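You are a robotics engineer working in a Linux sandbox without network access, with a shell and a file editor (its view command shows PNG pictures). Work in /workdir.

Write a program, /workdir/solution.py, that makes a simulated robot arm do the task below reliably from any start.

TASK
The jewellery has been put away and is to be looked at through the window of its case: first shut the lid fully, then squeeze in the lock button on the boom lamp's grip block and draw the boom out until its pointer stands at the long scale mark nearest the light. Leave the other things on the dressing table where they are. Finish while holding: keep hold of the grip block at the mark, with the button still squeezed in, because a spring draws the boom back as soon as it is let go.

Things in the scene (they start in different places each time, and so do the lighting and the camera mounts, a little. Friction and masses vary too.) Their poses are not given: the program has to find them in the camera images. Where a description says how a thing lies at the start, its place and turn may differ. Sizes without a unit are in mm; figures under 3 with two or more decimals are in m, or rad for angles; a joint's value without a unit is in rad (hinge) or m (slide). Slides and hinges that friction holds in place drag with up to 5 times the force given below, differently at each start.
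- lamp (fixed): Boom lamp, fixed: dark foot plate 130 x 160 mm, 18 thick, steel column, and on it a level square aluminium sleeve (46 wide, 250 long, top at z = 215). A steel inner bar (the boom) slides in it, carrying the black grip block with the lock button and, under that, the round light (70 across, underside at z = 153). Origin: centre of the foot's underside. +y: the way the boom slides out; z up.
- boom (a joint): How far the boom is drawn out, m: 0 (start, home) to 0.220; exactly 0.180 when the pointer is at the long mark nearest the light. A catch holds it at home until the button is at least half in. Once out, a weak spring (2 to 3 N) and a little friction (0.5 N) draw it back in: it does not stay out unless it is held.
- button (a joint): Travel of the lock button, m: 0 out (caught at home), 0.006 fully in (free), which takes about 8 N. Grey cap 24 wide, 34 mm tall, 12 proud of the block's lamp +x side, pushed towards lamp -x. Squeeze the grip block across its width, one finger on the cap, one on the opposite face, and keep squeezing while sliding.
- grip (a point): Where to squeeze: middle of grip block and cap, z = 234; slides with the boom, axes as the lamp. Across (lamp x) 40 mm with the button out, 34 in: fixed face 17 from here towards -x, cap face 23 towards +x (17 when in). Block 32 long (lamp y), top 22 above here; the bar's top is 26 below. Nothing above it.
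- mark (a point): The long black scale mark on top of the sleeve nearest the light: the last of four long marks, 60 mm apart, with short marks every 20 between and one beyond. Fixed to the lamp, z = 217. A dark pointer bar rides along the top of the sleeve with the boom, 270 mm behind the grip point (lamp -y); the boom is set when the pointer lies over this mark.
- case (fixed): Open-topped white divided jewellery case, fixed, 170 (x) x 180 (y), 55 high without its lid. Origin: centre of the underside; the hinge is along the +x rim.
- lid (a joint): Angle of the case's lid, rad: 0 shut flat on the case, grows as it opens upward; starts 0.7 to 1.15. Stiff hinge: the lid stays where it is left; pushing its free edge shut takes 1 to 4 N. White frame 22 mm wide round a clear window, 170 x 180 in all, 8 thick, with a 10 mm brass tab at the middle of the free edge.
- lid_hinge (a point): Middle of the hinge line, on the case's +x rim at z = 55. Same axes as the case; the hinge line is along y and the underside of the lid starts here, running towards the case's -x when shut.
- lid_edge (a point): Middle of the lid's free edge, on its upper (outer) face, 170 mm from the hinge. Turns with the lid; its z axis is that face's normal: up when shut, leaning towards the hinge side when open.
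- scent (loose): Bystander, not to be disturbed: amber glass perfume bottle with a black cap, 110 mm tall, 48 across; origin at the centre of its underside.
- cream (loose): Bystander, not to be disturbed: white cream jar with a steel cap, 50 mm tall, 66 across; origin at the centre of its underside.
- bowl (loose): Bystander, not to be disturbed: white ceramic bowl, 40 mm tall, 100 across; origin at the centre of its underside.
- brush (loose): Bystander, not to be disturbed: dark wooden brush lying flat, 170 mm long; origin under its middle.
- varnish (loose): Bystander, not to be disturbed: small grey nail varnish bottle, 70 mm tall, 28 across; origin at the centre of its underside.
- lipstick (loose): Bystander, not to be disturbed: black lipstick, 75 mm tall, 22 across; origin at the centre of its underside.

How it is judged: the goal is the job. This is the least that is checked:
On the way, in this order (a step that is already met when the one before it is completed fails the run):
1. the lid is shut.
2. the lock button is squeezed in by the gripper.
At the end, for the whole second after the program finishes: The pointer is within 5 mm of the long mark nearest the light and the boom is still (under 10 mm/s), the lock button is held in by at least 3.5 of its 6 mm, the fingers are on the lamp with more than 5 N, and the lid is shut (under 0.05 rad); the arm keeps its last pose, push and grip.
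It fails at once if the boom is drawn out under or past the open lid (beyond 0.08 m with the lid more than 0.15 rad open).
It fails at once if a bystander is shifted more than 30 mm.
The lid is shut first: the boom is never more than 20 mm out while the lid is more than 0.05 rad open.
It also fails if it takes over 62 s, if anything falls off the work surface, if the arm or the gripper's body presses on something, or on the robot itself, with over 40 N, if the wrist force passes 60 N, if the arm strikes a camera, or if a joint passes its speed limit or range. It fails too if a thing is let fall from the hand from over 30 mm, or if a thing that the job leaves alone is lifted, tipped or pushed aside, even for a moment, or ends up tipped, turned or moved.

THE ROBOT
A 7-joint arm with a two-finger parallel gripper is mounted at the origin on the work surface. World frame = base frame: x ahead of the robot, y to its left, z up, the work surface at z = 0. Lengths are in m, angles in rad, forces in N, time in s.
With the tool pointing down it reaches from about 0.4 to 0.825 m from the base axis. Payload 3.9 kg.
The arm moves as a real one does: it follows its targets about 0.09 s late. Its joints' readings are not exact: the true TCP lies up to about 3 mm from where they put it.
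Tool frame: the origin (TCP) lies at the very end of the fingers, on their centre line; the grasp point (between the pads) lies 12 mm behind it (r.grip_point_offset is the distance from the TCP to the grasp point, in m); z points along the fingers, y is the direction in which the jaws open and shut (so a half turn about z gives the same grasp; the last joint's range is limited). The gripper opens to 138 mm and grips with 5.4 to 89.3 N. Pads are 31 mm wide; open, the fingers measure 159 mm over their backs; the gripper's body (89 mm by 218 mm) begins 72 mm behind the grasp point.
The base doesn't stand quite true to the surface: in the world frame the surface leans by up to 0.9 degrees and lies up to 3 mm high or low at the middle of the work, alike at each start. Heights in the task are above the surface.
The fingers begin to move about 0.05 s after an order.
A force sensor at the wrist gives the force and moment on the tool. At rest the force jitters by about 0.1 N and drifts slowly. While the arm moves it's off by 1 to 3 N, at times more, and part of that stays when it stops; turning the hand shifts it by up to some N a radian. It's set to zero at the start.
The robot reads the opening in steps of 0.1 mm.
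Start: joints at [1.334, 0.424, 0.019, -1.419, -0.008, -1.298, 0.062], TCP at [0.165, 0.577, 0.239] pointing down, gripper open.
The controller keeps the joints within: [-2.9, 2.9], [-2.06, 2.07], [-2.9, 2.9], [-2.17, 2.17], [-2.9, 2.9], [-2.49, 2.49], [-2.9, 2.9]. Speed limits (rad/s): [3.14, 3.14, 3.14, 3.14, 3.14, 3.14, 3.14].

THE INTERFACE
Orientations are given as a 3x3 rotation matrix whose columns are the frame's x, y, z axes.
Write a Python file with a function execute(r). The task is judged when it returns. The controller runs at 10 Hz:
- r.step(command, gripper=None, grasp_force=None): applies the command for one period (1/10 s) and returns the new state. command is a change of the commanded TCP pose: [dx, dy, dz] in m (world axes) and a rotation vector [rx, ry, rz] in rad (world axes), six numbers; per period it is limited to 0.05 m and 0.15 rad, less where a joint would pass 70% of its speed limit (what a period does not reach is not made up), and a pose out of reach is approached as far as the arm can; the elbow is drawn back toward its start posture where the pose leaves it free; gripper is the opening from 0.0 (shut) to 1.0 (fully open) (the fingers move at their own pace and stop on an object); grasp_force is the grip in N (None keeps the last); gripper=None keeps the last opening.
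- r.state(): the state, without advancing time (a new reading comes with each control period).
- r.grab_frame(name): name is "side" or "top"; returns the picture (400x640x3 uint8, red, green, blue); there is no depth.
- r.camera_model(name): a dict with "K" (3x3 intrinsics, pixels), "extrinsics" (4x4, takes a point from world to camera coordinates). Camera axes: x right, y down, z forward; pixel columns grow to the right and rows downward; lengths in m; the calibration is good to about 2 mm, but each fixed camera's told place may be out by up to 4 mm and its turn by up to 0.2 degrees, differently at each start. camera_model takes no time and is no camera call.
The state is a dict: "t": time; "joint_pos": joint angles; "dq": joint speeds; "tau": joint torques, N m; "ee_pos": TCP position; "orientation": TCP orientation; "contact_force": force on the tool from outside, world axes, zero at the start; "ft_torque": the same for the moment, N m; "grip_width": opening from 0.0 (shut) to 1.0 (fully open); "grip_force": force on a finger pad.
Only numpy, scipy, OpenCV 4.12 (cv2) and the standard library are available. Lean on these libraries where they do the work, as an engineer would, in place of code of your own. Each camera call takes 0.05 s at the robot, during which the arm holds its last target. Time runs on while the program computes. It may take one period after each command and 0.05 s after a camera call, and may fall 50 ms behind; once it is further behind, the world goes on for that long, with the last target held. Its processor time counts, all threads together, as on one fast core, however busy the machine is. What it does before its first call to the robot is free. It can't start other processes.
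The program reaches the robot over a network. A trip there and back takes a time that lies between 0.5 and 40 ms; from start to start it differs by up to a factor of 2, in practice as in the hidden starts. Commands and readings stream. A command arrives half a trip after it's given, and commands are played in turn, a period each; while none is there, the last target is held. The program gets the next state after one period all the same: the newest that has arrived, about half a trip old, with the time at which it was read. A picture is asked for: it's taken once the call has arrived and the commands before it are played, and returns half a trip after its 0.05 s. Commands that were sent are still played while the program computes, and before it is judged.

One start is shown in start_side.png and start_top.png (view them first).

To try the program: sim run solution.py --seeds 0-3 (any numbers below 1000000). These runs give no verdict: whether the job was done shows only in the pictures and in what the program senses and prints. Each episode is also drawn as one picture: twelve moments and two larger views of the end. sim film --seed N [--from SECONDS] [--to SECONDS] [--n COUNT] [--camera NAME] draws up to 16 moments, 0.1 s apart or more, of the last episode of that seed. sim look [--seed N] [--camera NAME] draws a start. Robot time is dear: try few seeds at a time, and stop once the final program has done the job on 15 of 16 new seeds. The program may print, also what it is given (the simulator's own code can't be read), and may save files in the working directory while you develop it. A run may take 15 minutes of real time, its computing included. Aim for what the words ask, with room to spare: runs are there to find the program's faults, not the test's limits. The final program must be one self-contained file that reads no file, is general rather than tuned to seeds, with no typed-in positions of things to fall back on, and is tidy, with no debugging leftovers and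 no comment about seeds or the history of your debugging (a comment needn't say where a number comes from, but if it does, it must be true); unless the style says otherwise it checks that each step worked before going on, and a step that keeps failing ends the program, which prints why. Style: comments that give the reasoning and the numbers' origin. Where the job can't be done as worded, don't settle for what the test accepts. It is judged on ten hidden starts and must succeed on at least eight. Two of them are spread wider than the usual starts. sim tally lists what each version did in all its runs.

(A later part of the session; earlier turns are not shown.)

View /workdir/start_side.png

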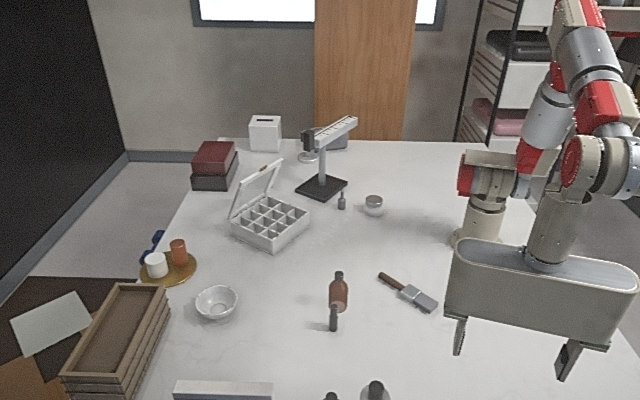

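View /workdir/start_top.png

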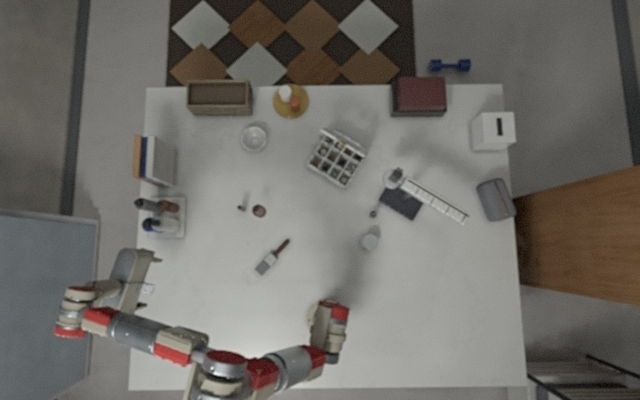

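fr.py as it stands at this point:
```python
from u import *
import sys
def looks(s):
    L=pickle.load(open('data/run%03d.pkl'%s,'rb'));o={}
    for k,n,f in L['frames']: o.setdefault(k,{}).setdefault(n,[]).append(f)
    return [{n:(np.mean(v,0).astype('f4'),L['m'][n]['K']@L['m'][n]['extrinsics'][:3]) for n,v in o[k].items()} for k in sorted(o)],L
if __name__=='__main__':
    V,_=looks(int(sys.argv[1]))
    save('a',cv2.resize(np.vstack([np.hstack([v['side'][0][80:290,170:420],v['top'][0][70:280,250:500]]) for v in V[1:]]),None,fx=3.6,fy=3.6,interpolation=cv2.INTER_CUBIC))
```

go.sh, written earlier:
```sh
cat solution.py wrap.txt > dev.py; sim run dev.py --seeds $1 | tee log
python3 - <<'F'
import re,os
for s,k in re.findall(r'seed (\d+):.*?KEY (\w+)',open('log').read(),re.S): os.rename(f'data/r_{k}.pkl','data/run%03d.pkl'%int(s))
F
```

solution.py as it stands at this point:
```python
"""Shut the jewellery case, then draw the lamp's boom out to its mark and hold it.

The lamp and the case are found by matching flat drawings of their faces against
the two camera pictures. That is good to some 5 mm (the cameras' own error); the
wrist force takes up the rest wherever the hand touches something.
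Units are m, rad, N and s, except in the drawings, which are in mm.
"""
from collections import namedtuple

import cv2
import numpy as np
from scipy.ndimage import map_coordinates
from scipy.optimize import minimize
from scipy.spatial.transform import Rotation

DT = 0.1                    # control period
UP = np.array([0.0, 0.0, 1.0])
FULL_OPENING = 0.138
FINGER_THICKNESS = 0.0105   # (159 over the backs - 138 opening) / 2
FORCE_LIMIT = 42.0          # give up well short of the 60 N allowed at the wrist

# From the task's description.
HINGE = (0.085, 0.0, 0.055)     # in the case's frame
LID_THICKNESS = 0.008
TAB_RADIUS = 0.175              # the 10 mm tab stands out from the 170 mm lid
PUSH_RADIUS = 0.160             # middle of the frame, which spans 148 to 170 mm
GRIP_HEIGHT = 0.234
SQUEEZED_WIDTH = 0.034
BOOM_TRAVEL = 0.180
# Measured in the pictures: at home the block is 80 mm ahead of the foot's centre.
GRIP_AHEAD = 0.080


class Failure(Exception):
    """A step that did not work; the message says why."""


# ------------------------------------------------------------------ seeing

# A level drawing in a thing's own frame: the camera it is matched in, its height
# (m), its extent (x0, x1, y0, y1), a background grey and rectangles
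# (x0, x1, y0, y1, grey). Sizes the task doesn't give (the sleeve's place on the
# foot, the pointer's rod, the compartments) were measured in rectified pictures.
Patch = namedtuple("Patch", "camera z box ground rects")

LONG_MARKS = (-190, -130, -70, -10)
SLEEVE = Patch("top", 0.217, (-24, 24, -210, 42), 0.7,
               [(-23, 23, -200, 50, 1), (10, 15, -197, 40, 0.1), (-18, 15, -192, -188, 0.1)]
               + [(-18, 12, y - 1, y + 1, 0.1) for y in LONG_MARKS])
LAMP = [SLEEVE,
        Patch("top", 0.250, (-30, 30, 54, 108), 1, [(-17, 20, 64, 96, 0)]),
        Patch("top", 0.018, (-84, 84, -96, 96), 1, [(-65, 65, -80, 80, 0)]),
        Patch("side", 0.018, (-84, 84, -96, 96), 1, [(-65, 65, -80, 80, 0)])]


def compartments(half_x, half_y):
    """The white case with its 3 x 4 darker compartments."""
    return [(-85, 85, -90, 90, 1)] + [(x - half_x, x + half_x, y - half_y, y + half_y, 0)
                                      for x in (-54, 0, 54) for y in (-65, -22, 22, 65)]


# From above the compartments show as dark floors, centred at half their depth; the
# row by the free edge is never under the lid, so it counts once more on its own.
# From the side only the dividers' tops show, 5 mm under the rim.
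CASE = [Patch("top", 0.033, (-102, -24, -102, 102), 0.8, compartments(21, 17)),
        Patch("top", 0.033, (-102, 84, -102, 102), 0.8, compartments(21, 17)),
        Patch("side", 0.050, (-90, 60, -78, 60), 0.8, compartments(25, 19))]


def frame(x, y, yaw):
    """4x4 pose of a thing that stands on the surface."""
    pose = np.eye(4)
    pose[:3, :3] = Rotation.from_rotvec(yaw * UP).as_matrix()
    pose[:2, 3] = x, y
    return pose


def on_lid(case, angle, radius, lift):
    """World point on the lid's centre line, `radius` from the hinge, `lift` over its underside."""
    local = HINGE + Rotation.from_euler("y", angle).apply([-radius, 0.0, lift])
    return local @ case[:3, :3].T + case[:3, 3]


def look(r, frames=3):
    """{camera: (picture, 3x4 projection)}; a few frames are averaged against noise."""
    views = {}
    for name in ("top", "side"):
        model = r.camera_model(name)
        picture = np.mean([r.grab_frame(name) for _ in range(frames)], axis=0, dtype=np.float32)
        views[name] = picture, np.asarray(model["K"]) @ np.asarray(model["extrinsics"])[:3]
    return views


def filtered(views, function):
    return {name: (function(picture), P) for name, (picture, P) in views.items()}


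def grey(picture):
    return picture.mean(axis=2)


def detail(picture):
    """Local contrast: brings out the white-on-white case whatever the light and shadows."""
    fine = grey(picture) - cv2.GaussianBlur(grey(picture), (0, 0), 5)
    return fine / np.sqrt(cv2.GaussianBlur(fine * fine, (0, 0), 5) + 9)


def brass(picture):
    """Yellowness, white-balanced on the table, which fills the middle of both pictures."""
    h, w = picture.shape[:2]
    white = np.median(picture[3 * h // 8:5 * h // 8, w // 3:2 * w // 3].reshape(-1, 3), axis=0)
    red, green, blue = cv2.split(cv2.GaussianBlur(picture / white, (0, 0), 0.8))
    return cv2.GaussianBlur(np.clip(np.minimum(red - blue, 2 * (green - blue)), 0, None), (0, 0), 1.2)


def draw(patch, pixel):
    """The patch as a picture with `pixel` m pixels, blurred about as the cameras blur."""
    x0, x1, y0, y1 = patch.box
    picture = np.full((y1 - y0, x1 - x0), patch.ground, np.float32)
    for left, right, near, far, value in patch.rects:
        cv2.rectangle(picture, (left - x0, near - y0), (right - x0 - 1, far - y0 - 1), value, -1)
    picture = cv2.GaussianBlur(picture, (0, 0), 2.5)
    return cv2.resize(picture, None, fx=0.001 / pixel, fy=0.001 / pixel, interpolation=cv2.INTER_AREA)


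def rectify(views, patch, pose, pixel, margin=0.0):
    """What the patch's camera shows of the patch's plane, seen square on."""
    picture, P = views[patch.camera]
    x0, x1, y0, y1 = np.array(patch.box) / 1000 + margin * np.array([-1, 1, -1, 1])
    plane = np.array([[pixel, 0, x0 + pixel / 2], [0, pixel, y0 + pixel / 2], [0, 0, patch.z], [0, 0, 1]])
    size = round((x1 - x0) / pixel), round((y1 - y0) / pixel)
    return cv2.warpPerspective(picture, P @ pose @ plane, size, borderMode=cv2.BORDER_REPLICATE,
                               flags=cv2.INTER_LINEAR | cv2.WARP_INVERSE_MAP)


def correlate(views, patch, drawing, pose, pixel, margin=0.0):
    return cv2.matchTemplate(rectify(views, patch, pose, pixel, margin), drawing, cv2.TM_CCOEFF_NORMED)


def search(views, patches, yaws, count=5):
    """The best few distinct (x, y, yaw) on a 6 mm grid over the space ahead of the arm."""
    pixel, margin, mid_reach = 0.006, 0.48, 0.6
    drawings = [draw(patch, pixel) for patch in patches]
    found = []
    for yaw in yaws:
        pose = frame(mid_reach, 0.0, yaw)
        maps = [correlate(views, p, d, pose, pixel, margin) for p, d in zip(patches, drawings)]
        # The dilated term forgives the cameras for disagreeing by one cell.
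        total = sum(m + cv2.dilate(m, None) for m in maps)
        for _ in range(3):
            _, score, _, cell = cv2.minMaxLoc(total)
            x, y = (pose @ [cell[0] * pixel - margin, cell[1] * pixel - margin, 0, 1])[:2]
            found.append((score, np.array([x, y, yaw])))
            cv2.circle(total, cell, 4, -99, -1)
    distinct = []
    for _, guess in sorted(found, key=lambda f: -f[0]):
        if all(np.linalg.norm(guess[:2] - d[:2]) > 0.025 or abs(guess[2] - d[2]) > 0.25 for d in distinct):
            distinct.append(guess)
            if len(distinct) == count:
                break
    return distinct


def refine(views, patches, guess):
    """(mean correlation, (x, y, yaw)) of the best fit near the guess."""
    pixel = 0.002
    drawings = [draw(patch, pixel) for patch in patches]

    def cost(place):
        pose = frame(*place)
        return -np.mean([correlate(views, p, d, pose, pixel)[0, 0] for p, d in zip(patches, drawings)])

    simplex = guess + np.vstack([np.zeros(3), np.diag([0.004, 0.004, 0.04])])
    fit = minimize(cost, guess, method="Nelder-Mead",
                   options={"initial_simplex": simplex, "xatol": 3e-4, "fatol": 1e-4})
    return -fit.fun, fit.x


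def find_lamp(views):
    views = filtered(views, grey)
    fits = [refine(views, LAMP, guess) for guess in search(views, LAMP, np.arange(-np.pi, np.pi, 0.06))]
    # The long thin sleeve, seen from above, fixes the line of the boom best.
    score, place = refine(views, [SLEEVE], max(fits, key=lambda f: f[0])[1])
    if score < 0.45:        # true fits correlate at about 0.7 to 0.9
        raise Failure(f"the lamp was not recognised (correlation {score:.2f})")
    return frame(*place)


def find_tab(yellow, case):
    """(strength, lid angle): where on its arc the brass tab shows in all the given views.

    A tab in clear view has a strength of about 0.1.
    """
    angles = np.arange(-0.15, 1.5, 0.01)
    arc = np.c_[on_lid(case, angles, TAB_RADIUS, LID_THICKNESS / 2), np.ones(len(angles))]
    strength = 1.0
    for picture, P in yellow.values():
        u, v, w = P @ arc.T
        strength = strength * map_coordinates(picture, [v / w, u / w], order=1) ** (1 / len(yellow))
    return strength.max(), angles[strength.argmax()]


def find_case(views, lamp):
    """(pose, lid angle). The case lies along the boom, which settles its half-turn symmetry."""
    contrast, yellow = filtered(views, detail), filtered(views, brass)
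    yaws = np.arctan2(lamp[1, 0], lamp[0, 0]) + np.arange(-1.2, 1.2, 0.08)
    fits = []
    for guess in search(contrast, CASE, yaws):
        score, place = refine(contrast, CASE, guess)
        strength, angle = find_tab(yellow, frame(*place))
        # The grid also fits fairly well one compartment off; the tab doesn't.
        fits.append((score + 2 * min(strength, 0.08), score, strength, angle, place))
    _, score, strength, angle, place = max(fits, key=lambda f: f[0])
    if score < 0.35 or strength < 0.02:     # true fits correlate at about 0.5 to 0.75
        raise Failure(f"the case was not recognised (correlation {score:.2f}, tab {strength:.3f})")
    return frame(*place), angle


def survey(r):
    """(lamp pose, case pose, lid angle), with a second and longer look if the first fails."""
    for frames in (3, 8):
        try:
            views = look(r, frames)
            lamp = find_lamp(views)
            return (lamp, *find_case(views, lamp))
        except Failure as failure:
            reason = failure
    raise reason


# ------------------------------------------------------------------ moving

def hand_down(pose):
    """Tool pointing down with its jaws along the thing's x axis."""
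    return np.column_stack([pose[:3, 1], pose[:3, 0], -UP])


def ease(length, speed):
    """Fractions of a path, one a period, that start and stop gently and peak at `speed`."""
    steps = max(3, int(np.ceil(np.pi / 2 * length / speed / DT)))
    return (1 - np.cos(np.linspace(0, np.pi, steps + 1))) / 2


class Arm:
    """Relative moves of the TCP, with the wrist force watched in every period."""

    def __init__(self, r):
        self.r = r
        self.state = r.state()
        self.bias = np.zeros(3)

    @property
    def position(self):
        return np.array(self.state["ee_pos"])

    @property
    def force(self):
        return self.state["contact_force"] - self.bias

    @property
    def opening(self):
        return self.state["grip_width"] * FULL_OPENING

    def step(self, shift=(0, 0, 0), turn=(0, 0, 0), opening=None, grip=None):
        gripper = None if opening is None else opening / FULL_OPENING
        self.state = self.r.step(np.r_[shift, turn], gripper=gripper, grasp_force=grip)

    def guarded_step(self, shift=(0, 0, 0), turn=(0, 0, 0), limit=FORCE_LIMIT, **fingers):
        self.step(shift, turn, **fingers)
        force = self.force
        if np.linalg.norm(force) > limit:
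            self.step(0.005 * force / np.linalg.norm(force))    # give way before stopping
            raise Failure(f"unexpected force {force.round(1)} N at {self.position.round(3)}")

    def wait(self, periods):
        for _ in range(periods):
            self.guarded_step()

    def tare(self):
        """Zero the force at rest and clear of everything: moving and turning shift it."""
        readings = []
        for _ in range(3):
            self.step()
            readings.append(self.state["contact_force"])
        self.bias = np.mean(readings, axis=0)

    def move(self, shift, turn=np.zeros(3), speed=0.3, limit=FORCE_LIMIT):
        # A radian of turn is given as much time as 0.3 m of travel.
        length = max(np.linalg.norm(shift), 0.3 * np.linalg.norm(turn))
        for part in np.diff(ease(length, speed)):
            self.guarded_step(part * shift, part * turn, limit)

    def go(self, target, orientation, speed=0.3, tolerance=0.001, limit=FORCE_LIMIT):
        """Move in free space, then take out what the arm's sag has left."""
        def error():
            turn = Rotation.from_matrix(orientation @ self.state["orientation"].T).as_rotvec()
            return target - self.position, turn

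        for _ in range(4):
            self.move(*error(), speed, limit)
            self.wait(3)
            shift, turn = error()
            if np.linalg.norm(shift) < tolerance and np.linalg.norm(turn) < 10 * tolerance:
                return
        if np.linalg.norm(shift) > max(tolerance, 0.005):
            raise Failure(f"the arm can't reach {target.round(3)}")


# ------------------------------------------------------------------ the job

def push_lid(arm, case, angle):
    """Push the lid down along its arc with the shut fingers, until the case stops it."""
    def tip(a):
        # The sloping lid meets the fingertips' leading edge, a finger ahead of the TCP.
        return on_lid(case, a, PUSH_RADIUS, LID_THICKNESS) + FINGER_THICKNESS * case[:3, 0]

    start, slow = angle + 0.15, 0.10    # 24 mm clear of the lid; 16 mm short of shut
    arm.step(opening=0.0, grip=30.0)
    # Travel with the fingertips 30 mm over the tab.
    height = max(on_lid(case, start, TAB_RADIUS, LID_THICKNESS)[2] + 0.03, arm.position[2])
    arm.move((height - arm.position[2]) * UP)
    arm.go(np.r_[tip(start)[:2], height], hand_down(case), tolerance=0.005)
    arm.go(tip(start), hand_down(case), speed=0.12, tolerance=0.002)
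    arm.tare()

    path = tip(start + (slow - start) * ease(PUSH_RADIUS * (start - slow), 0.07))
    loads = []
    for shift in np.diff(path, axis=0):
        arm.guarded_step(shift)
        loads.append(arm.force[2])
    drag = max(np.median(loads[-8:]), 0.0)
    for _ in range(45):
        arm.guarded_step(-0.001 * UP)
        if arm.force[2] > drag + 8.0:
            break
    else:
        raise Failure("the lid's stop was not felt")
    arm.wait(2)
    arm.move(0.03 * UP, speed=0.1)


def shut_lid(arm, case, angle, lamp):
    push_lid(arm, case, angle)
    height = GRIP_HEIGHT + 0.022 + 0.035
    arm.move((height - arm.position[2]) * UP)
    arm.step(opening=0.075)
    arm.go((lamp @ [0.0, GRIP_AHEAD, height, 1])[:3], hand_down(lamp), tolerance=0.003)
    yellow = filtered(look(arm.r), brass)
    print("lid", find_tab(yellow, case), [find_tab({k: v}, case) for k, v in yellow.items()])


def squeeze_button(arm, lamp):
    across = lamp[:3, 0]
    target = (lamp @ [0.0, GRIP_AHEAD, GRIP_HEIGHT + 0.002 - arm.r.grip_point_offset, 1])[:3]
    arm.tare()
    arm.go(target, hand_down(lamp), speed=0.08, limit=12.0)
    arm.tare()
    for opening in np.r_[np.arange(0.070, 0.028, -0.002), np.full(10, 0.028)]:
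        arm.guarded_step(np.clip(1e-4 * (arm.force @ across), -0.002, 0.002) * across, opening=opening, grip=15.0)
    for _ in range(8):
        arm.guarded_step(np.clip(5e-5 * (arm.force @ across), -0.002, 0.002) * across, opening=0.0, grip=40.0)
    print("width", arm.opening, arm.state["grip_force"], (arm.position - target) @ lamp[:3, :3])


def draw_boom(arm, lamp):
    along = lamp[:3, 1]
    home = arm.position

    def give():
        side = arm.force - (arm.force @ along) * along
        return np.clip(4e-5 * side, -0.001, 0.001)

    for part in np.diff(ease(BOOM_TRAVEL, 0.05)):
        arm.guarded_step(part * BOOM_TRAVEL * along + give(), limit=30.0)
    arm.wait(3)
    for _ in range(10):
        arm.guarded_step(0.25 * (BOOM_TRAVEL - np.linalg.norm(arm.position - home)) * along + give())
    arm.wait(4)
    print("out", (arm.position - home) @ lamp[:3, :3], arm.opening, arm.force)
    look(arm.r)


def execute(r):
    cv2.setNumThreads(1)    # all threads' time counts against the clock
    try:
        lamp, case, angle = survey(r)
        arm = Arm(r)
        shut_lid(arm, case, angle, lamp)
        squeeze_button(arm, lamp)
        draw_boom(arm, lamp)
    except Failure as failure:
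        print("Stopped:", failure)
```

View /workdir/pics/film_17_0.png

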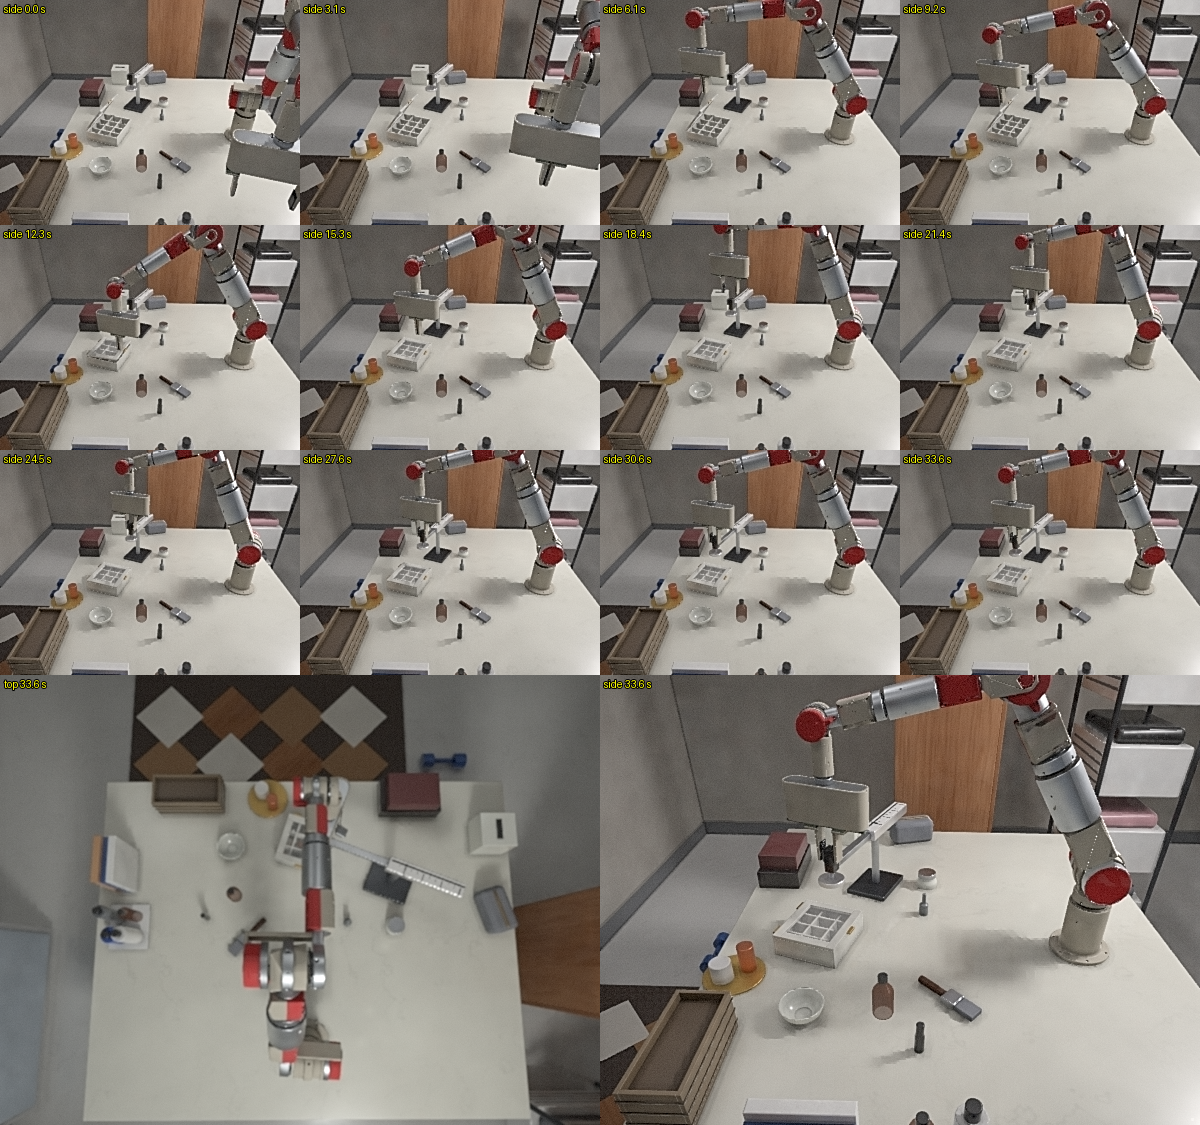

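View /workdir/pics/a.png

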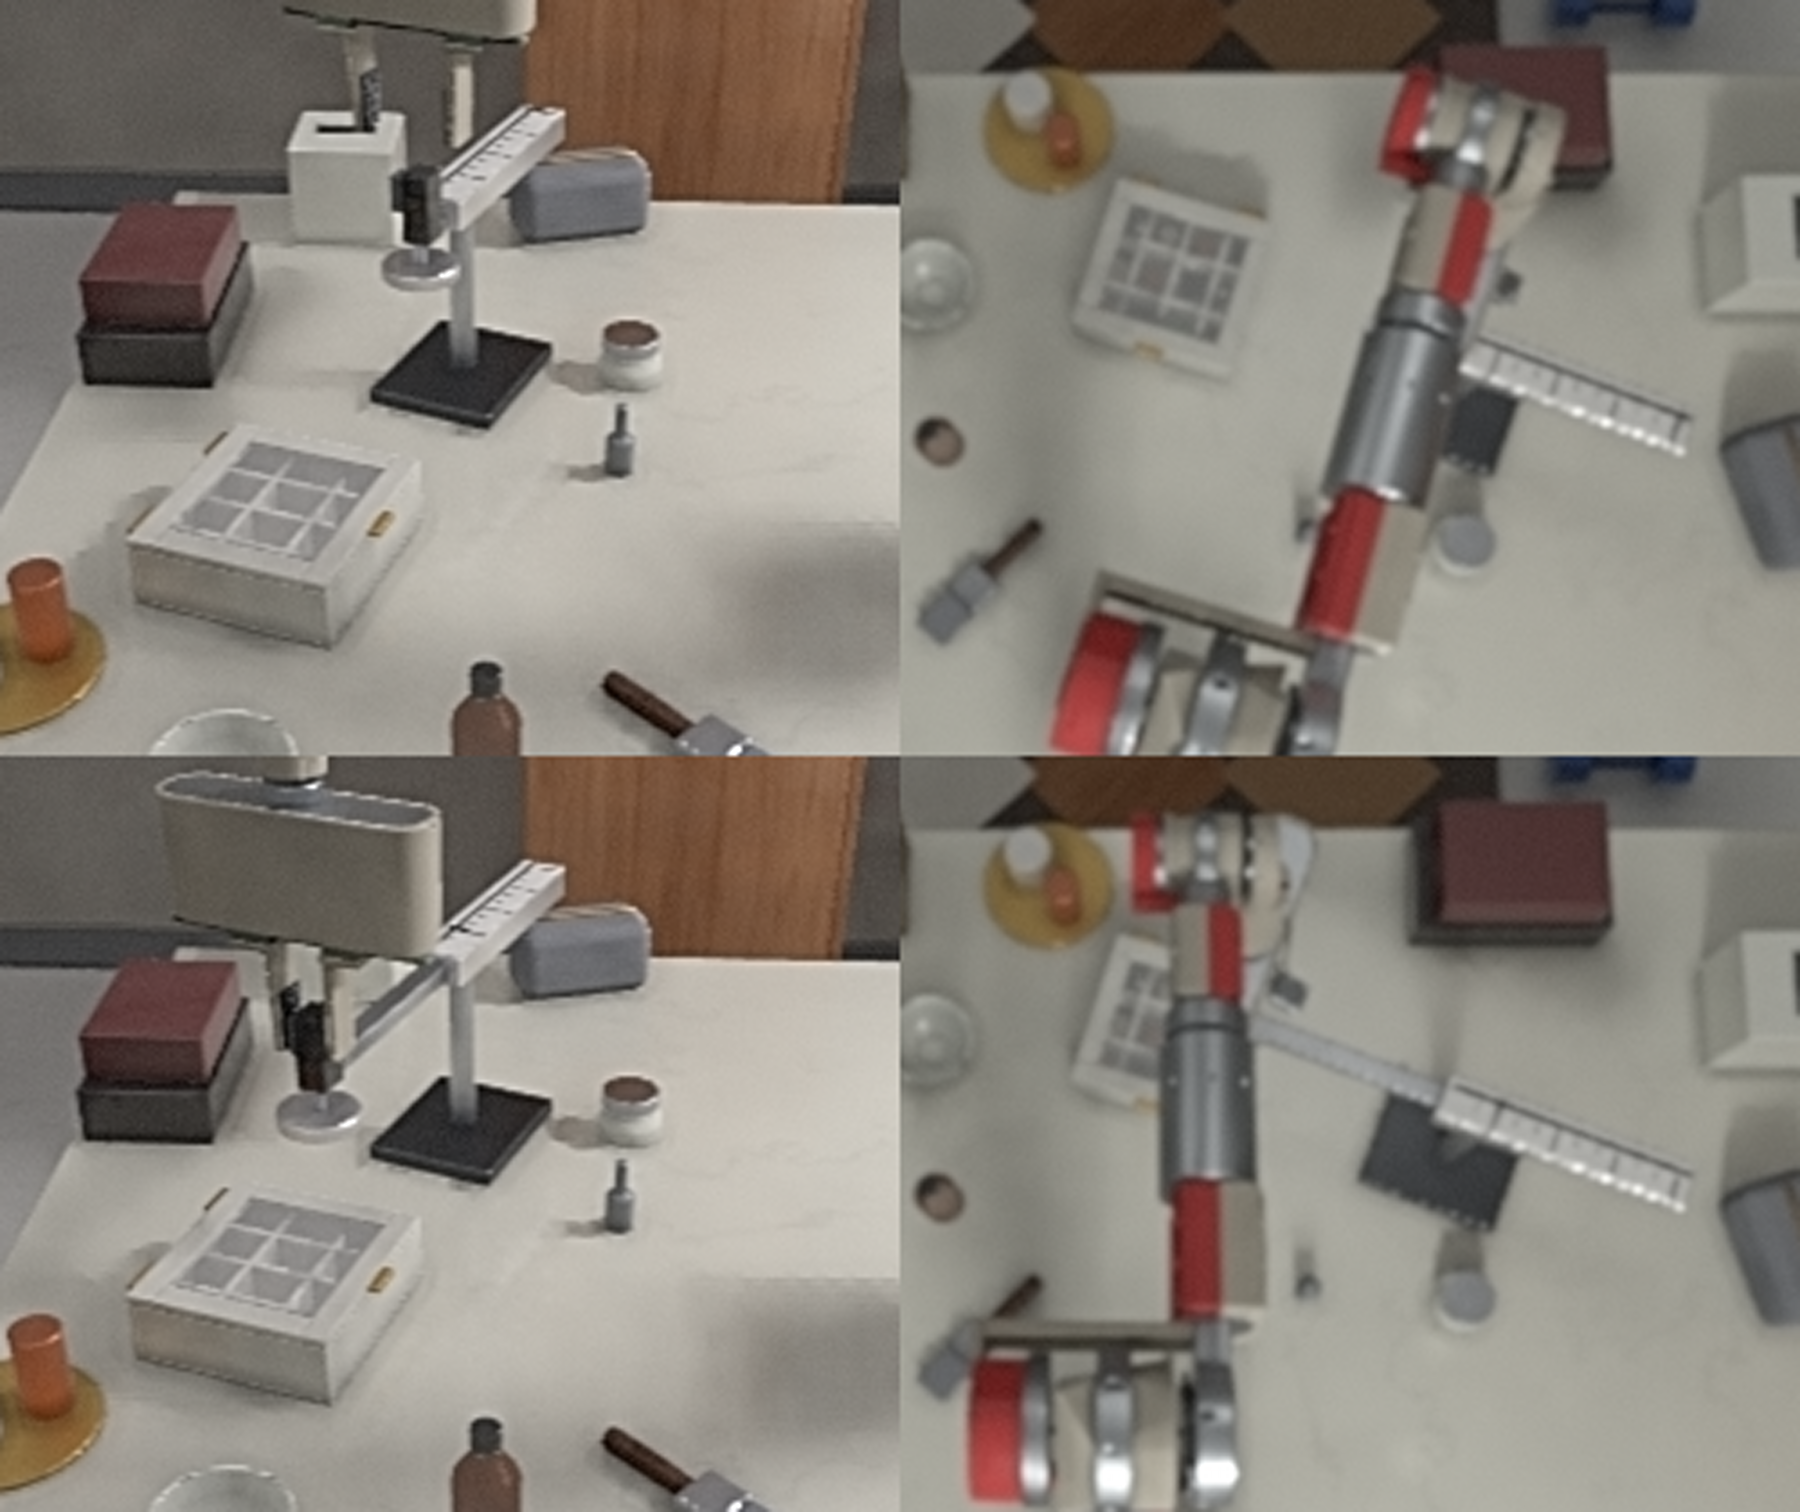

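```bash
cd /workdir; cat > reach.py <<'E'
import numpy as np
def execute(r):
    p=np.array([.165,.577,.239])
    for tgt,n in(([.2,.57,.29],4),([.75,.2,.29],22),([.87,.23,.29],15)):
        for i in range(n):
            s=r.step(np.r_[(np.array(tgt)-p)/n,0,0,0])
            if n==15: print(np.hypot(*s['ee_pos'][:2]).round(3),s['ee_pos'].round(3),s['orientation'][:,2].round(2),s['joint_pos'].round(2))
        p=np.array(tgt)
E
sim run reach.py --seeds 2
cat > ptr.py <<'E'
from fr import *
import solution as S
np.set_printoptions(precision=2,suppress=True,linewidth=200)
V,L=looks(int(sys.argv[1]));lamp=S.find_lamp(V[0])
P=S.Patch('top',.219,(-16,8,-215,45),0,[])
a,b=[S.rectify(S.filtered(v,S.grey),P,lamp,.001).mean(1) for v in(V[0],V[-1])]
print(np.c_[np.arange(-215,45)+.5,a,b,np.log(a/b)][np.r_[10:40:2,185:225:2]])
E
python3 ptr.py 0
```

```text
seed 2: ran (5.43 s)
  peaks (forces smoothed over 0.04 s; joint_speed as a share of its limit): {'wrist_N': 4.07, 'joint_speed': 0.74}
  printed:
    0.772 [0.746 0.199 0.294] [ 0.01 -0.   -1.  ] [ 0.29  0.81  0.05 -0.61 -0.04 -1.71 -0.97]
    0.782 [0.758 0.19  0.293] [ 0.01 -0.01 -1.  ] [ 0.27  0.85  0.07 -0.54 -0.06 -1.75 -0.97]
    0.79 [0.765 0.198 0.294] [ 0. -0. -1.] [ 0.28  0.88  0.09 -0.47 -0.07 -1.79 -0.97]
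    0.798 [0.772 0.205 0.294] [ 0. -0. -1.] [ 0.28  0.92  0.1  -0.39 -0.09 -1.83 -0.97]
    0.807 [0.779 0.209 0.295] [ 0. -0. -1.] [ 0.28  0.97  0.14 -0.29 -0.13 -1.88 -0.97]
    0.817 [0.789 0.212 0.294] [ 0.01 -0.01 -1.  ] [ 0.28  1.02  0.31 -0.16 -0.29 -1.96 -0.97]
    0.819 [0.791 0.214 0.289] [ 0. -0. -1.] [ 0.26  1.03  0.52 -0.14 -0.49 -1.98 -0.97]
    0.823 [0.795 0.21  0.285] [ 0.  0. -1.] [ 0.23  1.03  0.74 -0.15 -0.69 -2.   -0.95]
    0.825 [0.799 0.206 0.28 ] [-0.01  0.   -1.  ] [ 0.19  1.03  0.96 -0.17 -0.88 -2.01 -0.94]
    0.826 [0.802 0.2   0.281] [-0. -0. -1.] [ 0.15  1.03  1.18 -0.2  -1.08 -2.03 -0.92]
    0.828 [0.804 0.196 0.277] [-0.   -0.01 -1.  ] [ 0.12  1.05  1.39 -0.21 -1.28 -2.05 -0.92]
    0.831 [0.807 0.199 0.274] [-0.   -0.01 -1.  ] [ 0.11  1.07  1.57 -0.22 -1.45 -2.06 -0.92]
    0.834 [0.81  0.199 0.272] [ 0.   -0.01 -1.  ] [ 0.1   1.08  1.66 -0.22 -1.55 -2.07 -0.92]
    0.836 [0.812 0.199 0.269] [ 0. -0. -1.] [ 0.1   1.09  1.7  -0.22 -1.59 -2.07 -0.92]
    0.838 [0.814 0.199 0.266] [ 0.01 -0.   -1.  ] [ 0.1   1.09  1.72 -0.22 -1.61 -2.06 -0.93]
seed 2 drawn, picture: /workdir/pics/film_18_2.png
1 run
[[-204.5   151.53  152.07   -0.  ]
 [-202.5   153.43  154.09   -0.  ]
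 [-200.5   156.64  158.91   -0.01]
 [-198.5   160.01  164.02   -0.02]
 [-196.5   160.71  165.91   -0.03]
 [-194.5   155.91  163.49   -0.05]
 [-192.5   145.17  155.5    -0.07]
 [-190.5   133.13  145.56   -0.09]
 [-188.5   128.28  140.06   -0.09]
 [-186.5   135.43  144.04   -0.06]
 [-184.5   148.38  154.07   -0.04]
 [-182.5   160.04  163.78   -0.02]
 [-180.5   166.94  169.99   -0.02]
 [-178.5   170.33  172.44   -0.01]
 [-176.5   171.13  172.61   -0.01]
 [ -29.5   166.32  165.07    0.01]
 [ -27.5   166.55  165.56    0.01]
 [ -25.5   168.98  167.54    0.01]
 [ -23.5   171.62  169.83    0.01]
 [ -21.5   173.72  171.75    0.01]
 [ -19.5   174.78  172.29    0.01]
 [ -17.5   174.64  170.35    0.02]
 [ -15.5   171.5   165.13    0.04]
 [ -13.5   164.6   155.56    0.06]
 [ -11.5   154.89  143.53    0.08]
 [  -9.5   147.81  135.59    0.09]
 [  -7.5   147.91  137.49    0.07]
 [  -5.5   155.04  147.31    0.05]
 [  -3.5   164.14  159.12    0.03]
 [  -1.5   170.55  166.84    0.02]
 [   0.5   173.41  170.31    0.02]
 [   2.5   174.03  171.51    0.01]
 [   4.5   172.76  171.      0.01]
 [   6.5   170.3   168.86    0.01]
 [   8.5   168.15  166.53    0.01]]
```

```bash
cd /workdir; python3 - <<'E'
s=open('solution.py').read()
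s=s.replace("from scipy.ndimage import map_coordinates","from scipy.ndimage import gaussian_filter1d, map_coordinates")
s=s.replace("GRIP_HEIGHT = 0.234\n","GRIP_HEIGHT = 0.234\nBLOCK_TOP = 0.256\n")
a=s.index("def survey(r)");b=s.index("# ------------------------------------------------------------------ moving")
s=s[:a]+'''def survey(r):
    """(views, lamp pose, case pose, lid angle), with a second, longer look if the first fails."""
    for frames in (3, 8):
        try:
            views = look(r, frames)
            lamp = find_lamp(views)
            return views, lamp, *find_case(views, lamp)
        except Failure as failure:
            reason = failure
    raise reason


def lid_angle(views, case):
    """The lid's angle, from one camera if the tab is hidden from the other; None if from both."""
    yellow = filtered(views, brass)
    for cameras in (("top", "side"), ("side",), ("top",)):
        strength, angle = find_tab({name: yellow[name] for name in cameras}, case)
        if strength > 0.05:
            return angle
    return None


def pointer_travel(before, after, lamp):
    """How far the pointer has moved between two looks from above, or None if it isn't clear.

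    The scale is the same in both, so their ratio leaves only the pointer: a bright
    line where it was and a dark one where it is. The camera's error drops out.
    """
    strip = Patch("top", 0.219, (-16, 8, -215, 35), 0, [])
    y = np.arange(*strip.box[2:])
    old, new = (np.log(rectify(filtered(views, grey), strip, lamp, 0.001).mean(axis=1) + 1)
                for views in (before, after))
    # Keep what is as thin as the pointer; drop the arm's shadow.
    darker = gaussian_filter1d(old - new, 2) - gaussian_filter1d(old - new, 10)
    was = np.argmin(np.where(abs(y - LONG_MARKS[0]) < 10, darker, np.inf))
    now = np.argmax(np.where(abs(y - LONG_MARKS[-1]) < 25, darker, -np.inf))
    # Both lines must stand out, about equally, from the rest; if not, the arm is in the way.
    rest = abs(darker[(abs(y - y[was]) > 20) & (abs(y - y[now]) > 20)]).max()
    weak, strong = sorted([-darker[was], darker[now]])
    if weak < 1.5 * rest or strong > 3 * weak:
        return None
    return (y[now] - y[was]) / 1000


'''+s[b:]
a=s.index("def ease(")
s=s[:a]+'''def reaching_out(orientation, point):
    """The orientation, leant outwards if need be: upright, the elbow is nearly straight at 0.8 m."""
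    radius = np.hypot(*point[:2])
    lean = np.clip((radius - 0.75) / 0.3, 0.0, 0.25)
    return Rotation.from_rotvec(lean * np.cross(point, UP) / radius).as_matrix() @ orientation


def turn_between(start, end):
    return Rotation.from_matrix(end @ start.T).as_rotvec()


'''+s[a:]
s=s.replace('''            turn = Rotation.from_matrix(orientation @ self.state["orientation"].T).as_rotvec()
            return target - self.position, turn
''','''            return target - self.position, turn_between(self.state["orientation"], orientation)
''')
s=s.replace('''        self.bias = np.zeros(3)

''','''        self.bias = np.zeros(3)
        self.last_force = np.zeros(3)

''')
s=s.replace('''        self.state = self.r.step(''','''        self.last_force = self.force
        self.state = self.r.step(''')
s=s.replace('''    def wait(self, periods):''','''    def slide(self, along, distance=0.0, **fingers):
        """One period on a rail: go `distance` along it and give way to forces across it.

        The arm is about 3 N/mm stiff and its servo winds up against anything that holds
        it off its target, so the target follows the force (0.08 mm per N and period),
        damped by the force's change.
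        """
        give = 8e-5 * self.force + 1e-4 * (self.force - self.last_force)
        give = np.clip(give - (give @ along) * along, -0.0015, 0.0015)
        self.guarded_step(distance * along + give, limit=30.0, **fingers)

    def wait(self, periods):''')
s=s.replace('''        self.bias = np.mean(readings, axis=0)
''','''        self.bias = np.mean(readings, axis=0)
        self.last_force = self.force
''')
s=s.replace("tolerance=0.001, limit","tolerance=0.002, limit").replace("if np.linalg.norm(shift) > max(tolerance, 0.005):","if np.linalg.norm(shift) > tolerance + 0.003:")
s=s.replace("        for _ in range(4):\n            self.move(*error()","        for _ in range(3):\n            self.move(*error()")
s=s[:s.index("def push_lid")]+'''def push_lid(arm, case, angle):
    """Push the lid down along its arc with the shut fingers; True if it was felt to shut."""
    def tip(a):
        # The sloping lid meets the fingertips' leading edge, a finger ahead of the TCP.
        return on_lid(case, a, PUSH_RADIUS, LID_THICKNESS) + FINGER_THICKNESS * case[:3, 0]

    start, slow = angle + 0.15, 0.10    # 24 mm clear of the lid; 16 mm short of shut
    path = tip(start + (slow - start) * ease(PUSH_RADIUS * abs(start - slow), 0.07))
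    hands = [reaching_out(hand_down(case), point) for point in path]

    # Come in with the fingertips at least 30 mm over the tab and never lower than they are.
    arm.step(opening=0.0, grip=30.0)
    height = max(on_lid(case, start, TAB_RADIUS, LID_THICKNESS)[2] + 0.03, arm.position[2])
    arm.move((height - arm.position[2]) * UP)
    arm.go(np.r_[path[0, :2], height], hands[0], tolerance=0.008)
    arm.go(path[0], hands[0], speed=0.12, tolerance=0.003)
    arm.tare()

    loads = []
    for k in range(1, len(path)):
        arm.guarded_step(path[k] - path[k - 1], turn_between(hands[k - 1], hands[k]))
        loads.append(arm.force[2])

    # The hinge's drag is anything from 1 to 20 N, so the stop is told by the force
    # rising over that drag while the hand stands still. Creep down at 10 mm/s, to at
    # most 14 mm past the expected stop.
    drag = max(*loads[-5:], 0.0)
    heights = [np.inf] * 2
    stopped = False
    while not stopped and len(heights) < 32:
        arm.guarded_step(-0.001 * UP)
        heights.append(arm.position[2])
        stopped = arm.force[2] > drag + 6.0 and heights[-3] - heights[-1] < 0.0006
    # Unload before lifting, or the wound-up servo flicks the fingers sideways.
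    arm.move(0.006 * UP, speed=0.012)
    arm.move(0.03 * UP, speed=0.1)
    # The surface's lean and height and the arm's own error come to 8 mm at most.
    return stopped and abs(heights[-1] - tip(0.0)[2]) < 0.008


def hover_over_block(arm, lamp):
    """Up first, then across with the fingertips 35 mm over the block and the jaws wide of it."""
    height = BLOCK_TOP + 0.035
    arm.move((height - arm.position[2]) * UP)
    arm.step(opening=0.075)
    arm.go((lamp @ [0.0, GRIP_AHEAD, height, 1])[:3], hand_down(lamp), tolerance=0.004)


def shut_lid(arm, case, angle, lamp):
    """Shut the lid, then look at it from the next station, where the arm is out of the way."""
    for _ in range(2):
        felt = push_lid(arm, case, angle)
        hover_over_block(arm, lamp)
        seen = lid_angle(look(arm.r, 2), case)
        # The cameras tell the angle to some 0.05 rad only; the touch is the finer check.
        if felt and (seen is None or seen < 0.12):
            print("Lid shut: stop felt,", "tab hidden." if seen is None else f"seen at {seen:.2f} rad.")
            return
        angle = angle if seen is None else max(seen, 0.1)
    raise Failure(f"the lid did not shut (stop felt: {felt}, angle seen: {seen})")


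def squeeze_button(arm, lamp):
    """Close on block and cap, letting the block centre the hand, until the button is fully in."""
    along = lamp[:3, 1]
    # 2 mm high keeps the fingertips over the sleeve's top and the pads still on the cap.
    target = (lamp @ [0.0, GRIP_AHEAD, GRIP_HEIGHT + 0.002 - arm.r.grip_point_offset, 1])[:3]
    for _ in range(2):
        arm.tare()
        arm.go(target, hand_down(lamp), speed=0.08, limit=12.0)
        arm.tare()
        # Lightly and slowly at first, so that the finger which touches first can pull the hand over.
        for opening in np.arange(0.064, 0.026, -0.002):
            arm.slide(along, opening=opening, grip=15.0)
        # Then five times the button's 8 N, and ample friction for the 3 N spring.
        for _ in range(6):
            arm.slide(along, opening=0.0, grip=40.0)
        width = arm.opening
        if abs(width - SQUEEZED_WIDTH) < 0.0015 and arm.state["grip_force"] > 20.0:
            print(f"Button in: jaws at {width * 1000:.1f} mm.")
            return
        for _ in range(5):
            arm.slide(along, opening=0.075)
        hover_over_block(arm, lamp)
    raise Failure(f"the button did not go in (jaws at {width * 1000:.1f} mm instead of 34)")


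def feel_home(arm, along):
    """The TCP's place with the boom against its inner stop, in case gripping drew it out a little."""
    for _ in range(20):
        if arm.force @ along > 3.0:
            return arm.position
        arm.slide(along, -0.0007)
    raise Failure("the boom's home stop was not felt")


def settle_boom(arm, along, home, travel):
    """Creep until the hand rests `travel` from home."""
    errors = []
    for _ in range(40):
        errors.append(travel - np.linalg.norm(arm.position - home))
        if len(errors) >= 5 and np.abs(errors[-5:]).max() < 0.0008:
            return
        arm.slide(along, np.clip(0.12 * errors[-1], -0.002, 0.002))
    if abs(errors[-1]) > 0.002:
        raise Failure(f"the boom stays {errors[-1] * 1000:.0f} mm short of the mark")


def draw_boom(arm, lamp, first_views):
    """Draw the boom out by the arm's own measure, then check the pointer in the picture."""
    along = lamp[:3, 1]
    home = feel_home(arm, along)
    for part in np.diff(ease(BOOM_TRAVEL, 0.05)):
        arm.slide(along, part * BOOM_TRAVEL)
    for _ in range(3):      # let the arm catch up
        arm.slide(along)

    travel = BOOM_TRAVEL
    for _ in range(3):
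        settle_boom(arm, along, home, travel)
        seen = pointer_travel(first_views, look(arm.r, 2), lamp)
        if abs(arm.opening - SQUEEZED_WIDTH) > 0.0015:
            raise Failure("the grip on the block was lost")
        # The picture is good to about 2 mm; more than that means the block has slipped.
        if seen is None or abs(seen - BOOM_TRAVEL) < 0.0035:
            print(f"Holding the boom: hand {np.linalg.norm(arm.position - home) * 1000:.1f} mm out,",
                  "pointer not clear in the picture." if seen is None else f"pointer seen {seen * 1000:.0f} mm out.")
            return
        travel += 0.7 * (BOOM_TRAVEL - seen)
    raise Failure(f"the pointer stays at {seen * 1000:.0f} mm instead of 180")


def execute(r):
    cv2.setNumThreads(1)    # all threads' time counts against the clock
    try:
        views, lamp, case, angle = survey(r)
        arm = Arm(r)
        shut_lid(arm, case, angle, lamp)
        squeeze_button(arm, lamp)
        draw_boom(arm, lamp, views)
    except Failure as failure:
        print("Stopped:", failure)
'''
open('solution.py','w').write(s)
E
sed -i "s/'go','tare'/'go','tare','slide'/" wrap.txt
cat > plot.py <<'E'
from fr import *
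import solution as S
rows=[]
for s in map(int,sys.argv[1:]):
    V,L=looks(s);lamp=S.find_lamp(V[0]);case,a=S.find_case(V[0],lamp)
    st=L['steps'];t=np.array([x[3]['t'] for x in st]);F=np.array([x[3]['contact_force'] for x in st])@lamp[:3,:3];p=np.array([x[3]['ee_pos'] for x in st]);n=np.array([x[0] for x in st])
    im=np.full((240,900,3),255,'u1')
    for f in range(-20,41,10): cv2.line(im,(0,160-4*f),(900,160-4*f),(200,200,200))
    for k,c in enumerate([(255,0,0),(0,160,0),(0,0,255)]): cv2.polylines(im,[np.c_[t*22,160-4*F[:,k]].astype('i4')],False,c)
    cv2.putText(im,str(s),(5,20),0,.7,(0,0,0))
    m=n=='push_lid';i=np.argmin(np.where(m,p[:,2],9));q=(p[-1]-lamp[:3,3])@lamp[:3,:3];h=(p[n=='feel_home'][-1]-lamp[:3,3])@lamp[:3,:3] if (n=='feel_home').any() else q*0
    print(s,'lamp',lamp[:2,3].round(2),np.arctan2(lamp[1,0],lamp[0,0]).round(2),'case',case[:2,3].round(2),'a %.2f'%a,'stop z %.1f'%(p[i,2]*1e3),'home',(h*1e3).round(1),'end',(q*1e3).round(1),'Fend',F[-1].round(1))
    v=V[-1];uv=v['side'][1]@lamp@[0,.22,.15,1];u,w=(uv[:2]/uv[2]).astype(int)
    sd=cv2.resize(v['side'][0][w-70:w+80,u-75:u+75],(240,240),interpolation=cv2.INTER_CUBIC)
    tp=S.rectify(v,S.Patch('top',.217,(-60,60,-200,280),0,[]),lamp,.002)
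    tp2=S.rectify(v,S.Patch('top',.217,(-30,30,-90,30),0,[]),lamp,.0005)
    rows.append(np.hstack([im,sd,tp,tp2]))
save('a',np.vstack(rows))
E
bash go.sh 1-4; python3 plot.py 1 2 3 4
```

View /workdir/pics/a.png

```text
seed 1: ran (32.3 s, 1.39 s of it while the program computed)
  peaks (forces smoothed over 0.04 s; joint_speed as a share of its limit): {'wrist_N': 27.03, 'joint_speed': 0.32}
  printed:
    Lid shut: stop felt, seen at 0.03 rad.
    Button in: jaws at 33.8 mm.
    Holding the boom: hand 180.2 mm out, pointer not clear in the picture.
    KEY ee293720
seed 2: ran (31.55 s, 1.4 s of it while the program computed)
  peaks (forces smoothed over 0.04 s; joint_speed as a share of its limit): {'wrist_N': 19.19, 'joint_speed': 0.22}
  printed:
    Lid shut: stop felt, seen at 0.00 rad.
    Button in: jaws at 33.9 mm.
    Holding the boom: hand 179.6 mm out, pointer seen 180 mm out.
    KEY 2351eac4
seed 3: ran (33.7 s, 1.38 s of it while the program computed)
  peaks (forces smoothed over 0.04 s; joint_speed as a share of its limit): {'wrist_N': 25.67, 'joint_speed': 0.22}
  printed:
    Lid shut: stop felt, seen at 0.01 rad.
    Button in: jaws at 33.9 mm.
    Holding the boom: hand 179.4 mm out, pointer seen 180 mm out.
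    KEY 065531e0
seed 4: ran (20.57 s, 1.43 s of it while the program computed)
  peaks (forces smoothed over 0.04 s; joint_speed as a share of its limit): {'wrist_N': 18.27, 'joint_speed': 0.23}
  printed:
    Stopped: the arm can't reach [ 0.585 -0.179  0.291]
    KEY 4e0c7370
seed 1 drawn, picture: /workdir/pics/film_22_1.png
seed 2 drawn, picture: /workdir/pics/film_22_2.png
seed 3 drawn, picture: /workdir/pics/film_22_3.png
seed 4 drawn, picture: /workdir/pics/film_22_4.png
4 run
1 lamp [ 0.66 -0.16] 0.49 case [0.51 0.1 ] a 0.96 stop z 63.9 home [  0.5  81.6 224. ] end [ -0.4 261.7 223.2] Fend [ 0.9 -2.9  2.2]
2 lamp [ 0.6  -0.23] 0.01 case [0.6  0.09] a 0.81 stop z 64.7 home [ -5.5  80.3 223.7] end [ -6.8 259.8 223.6] Fend [-0.4 -3.6 -0. ]
3 lamp [ 0.51 -0.29] -0.24 case [0.58 0.01] a 1.03 stop z 64.4 home [ -0.3  80.  223.7] end [ -0.6 259.4 224.1] Fend [ 0.4 -3.2  1.2]
4 lamp [ 0.59 -0.26] 0.04 case [0.58 0.05] a 1.09 stop z 64.6 home [0. 0. 0.] end [  1.4  89.6 288.7] Fend [ 0.3  0.2 -0.3]
```

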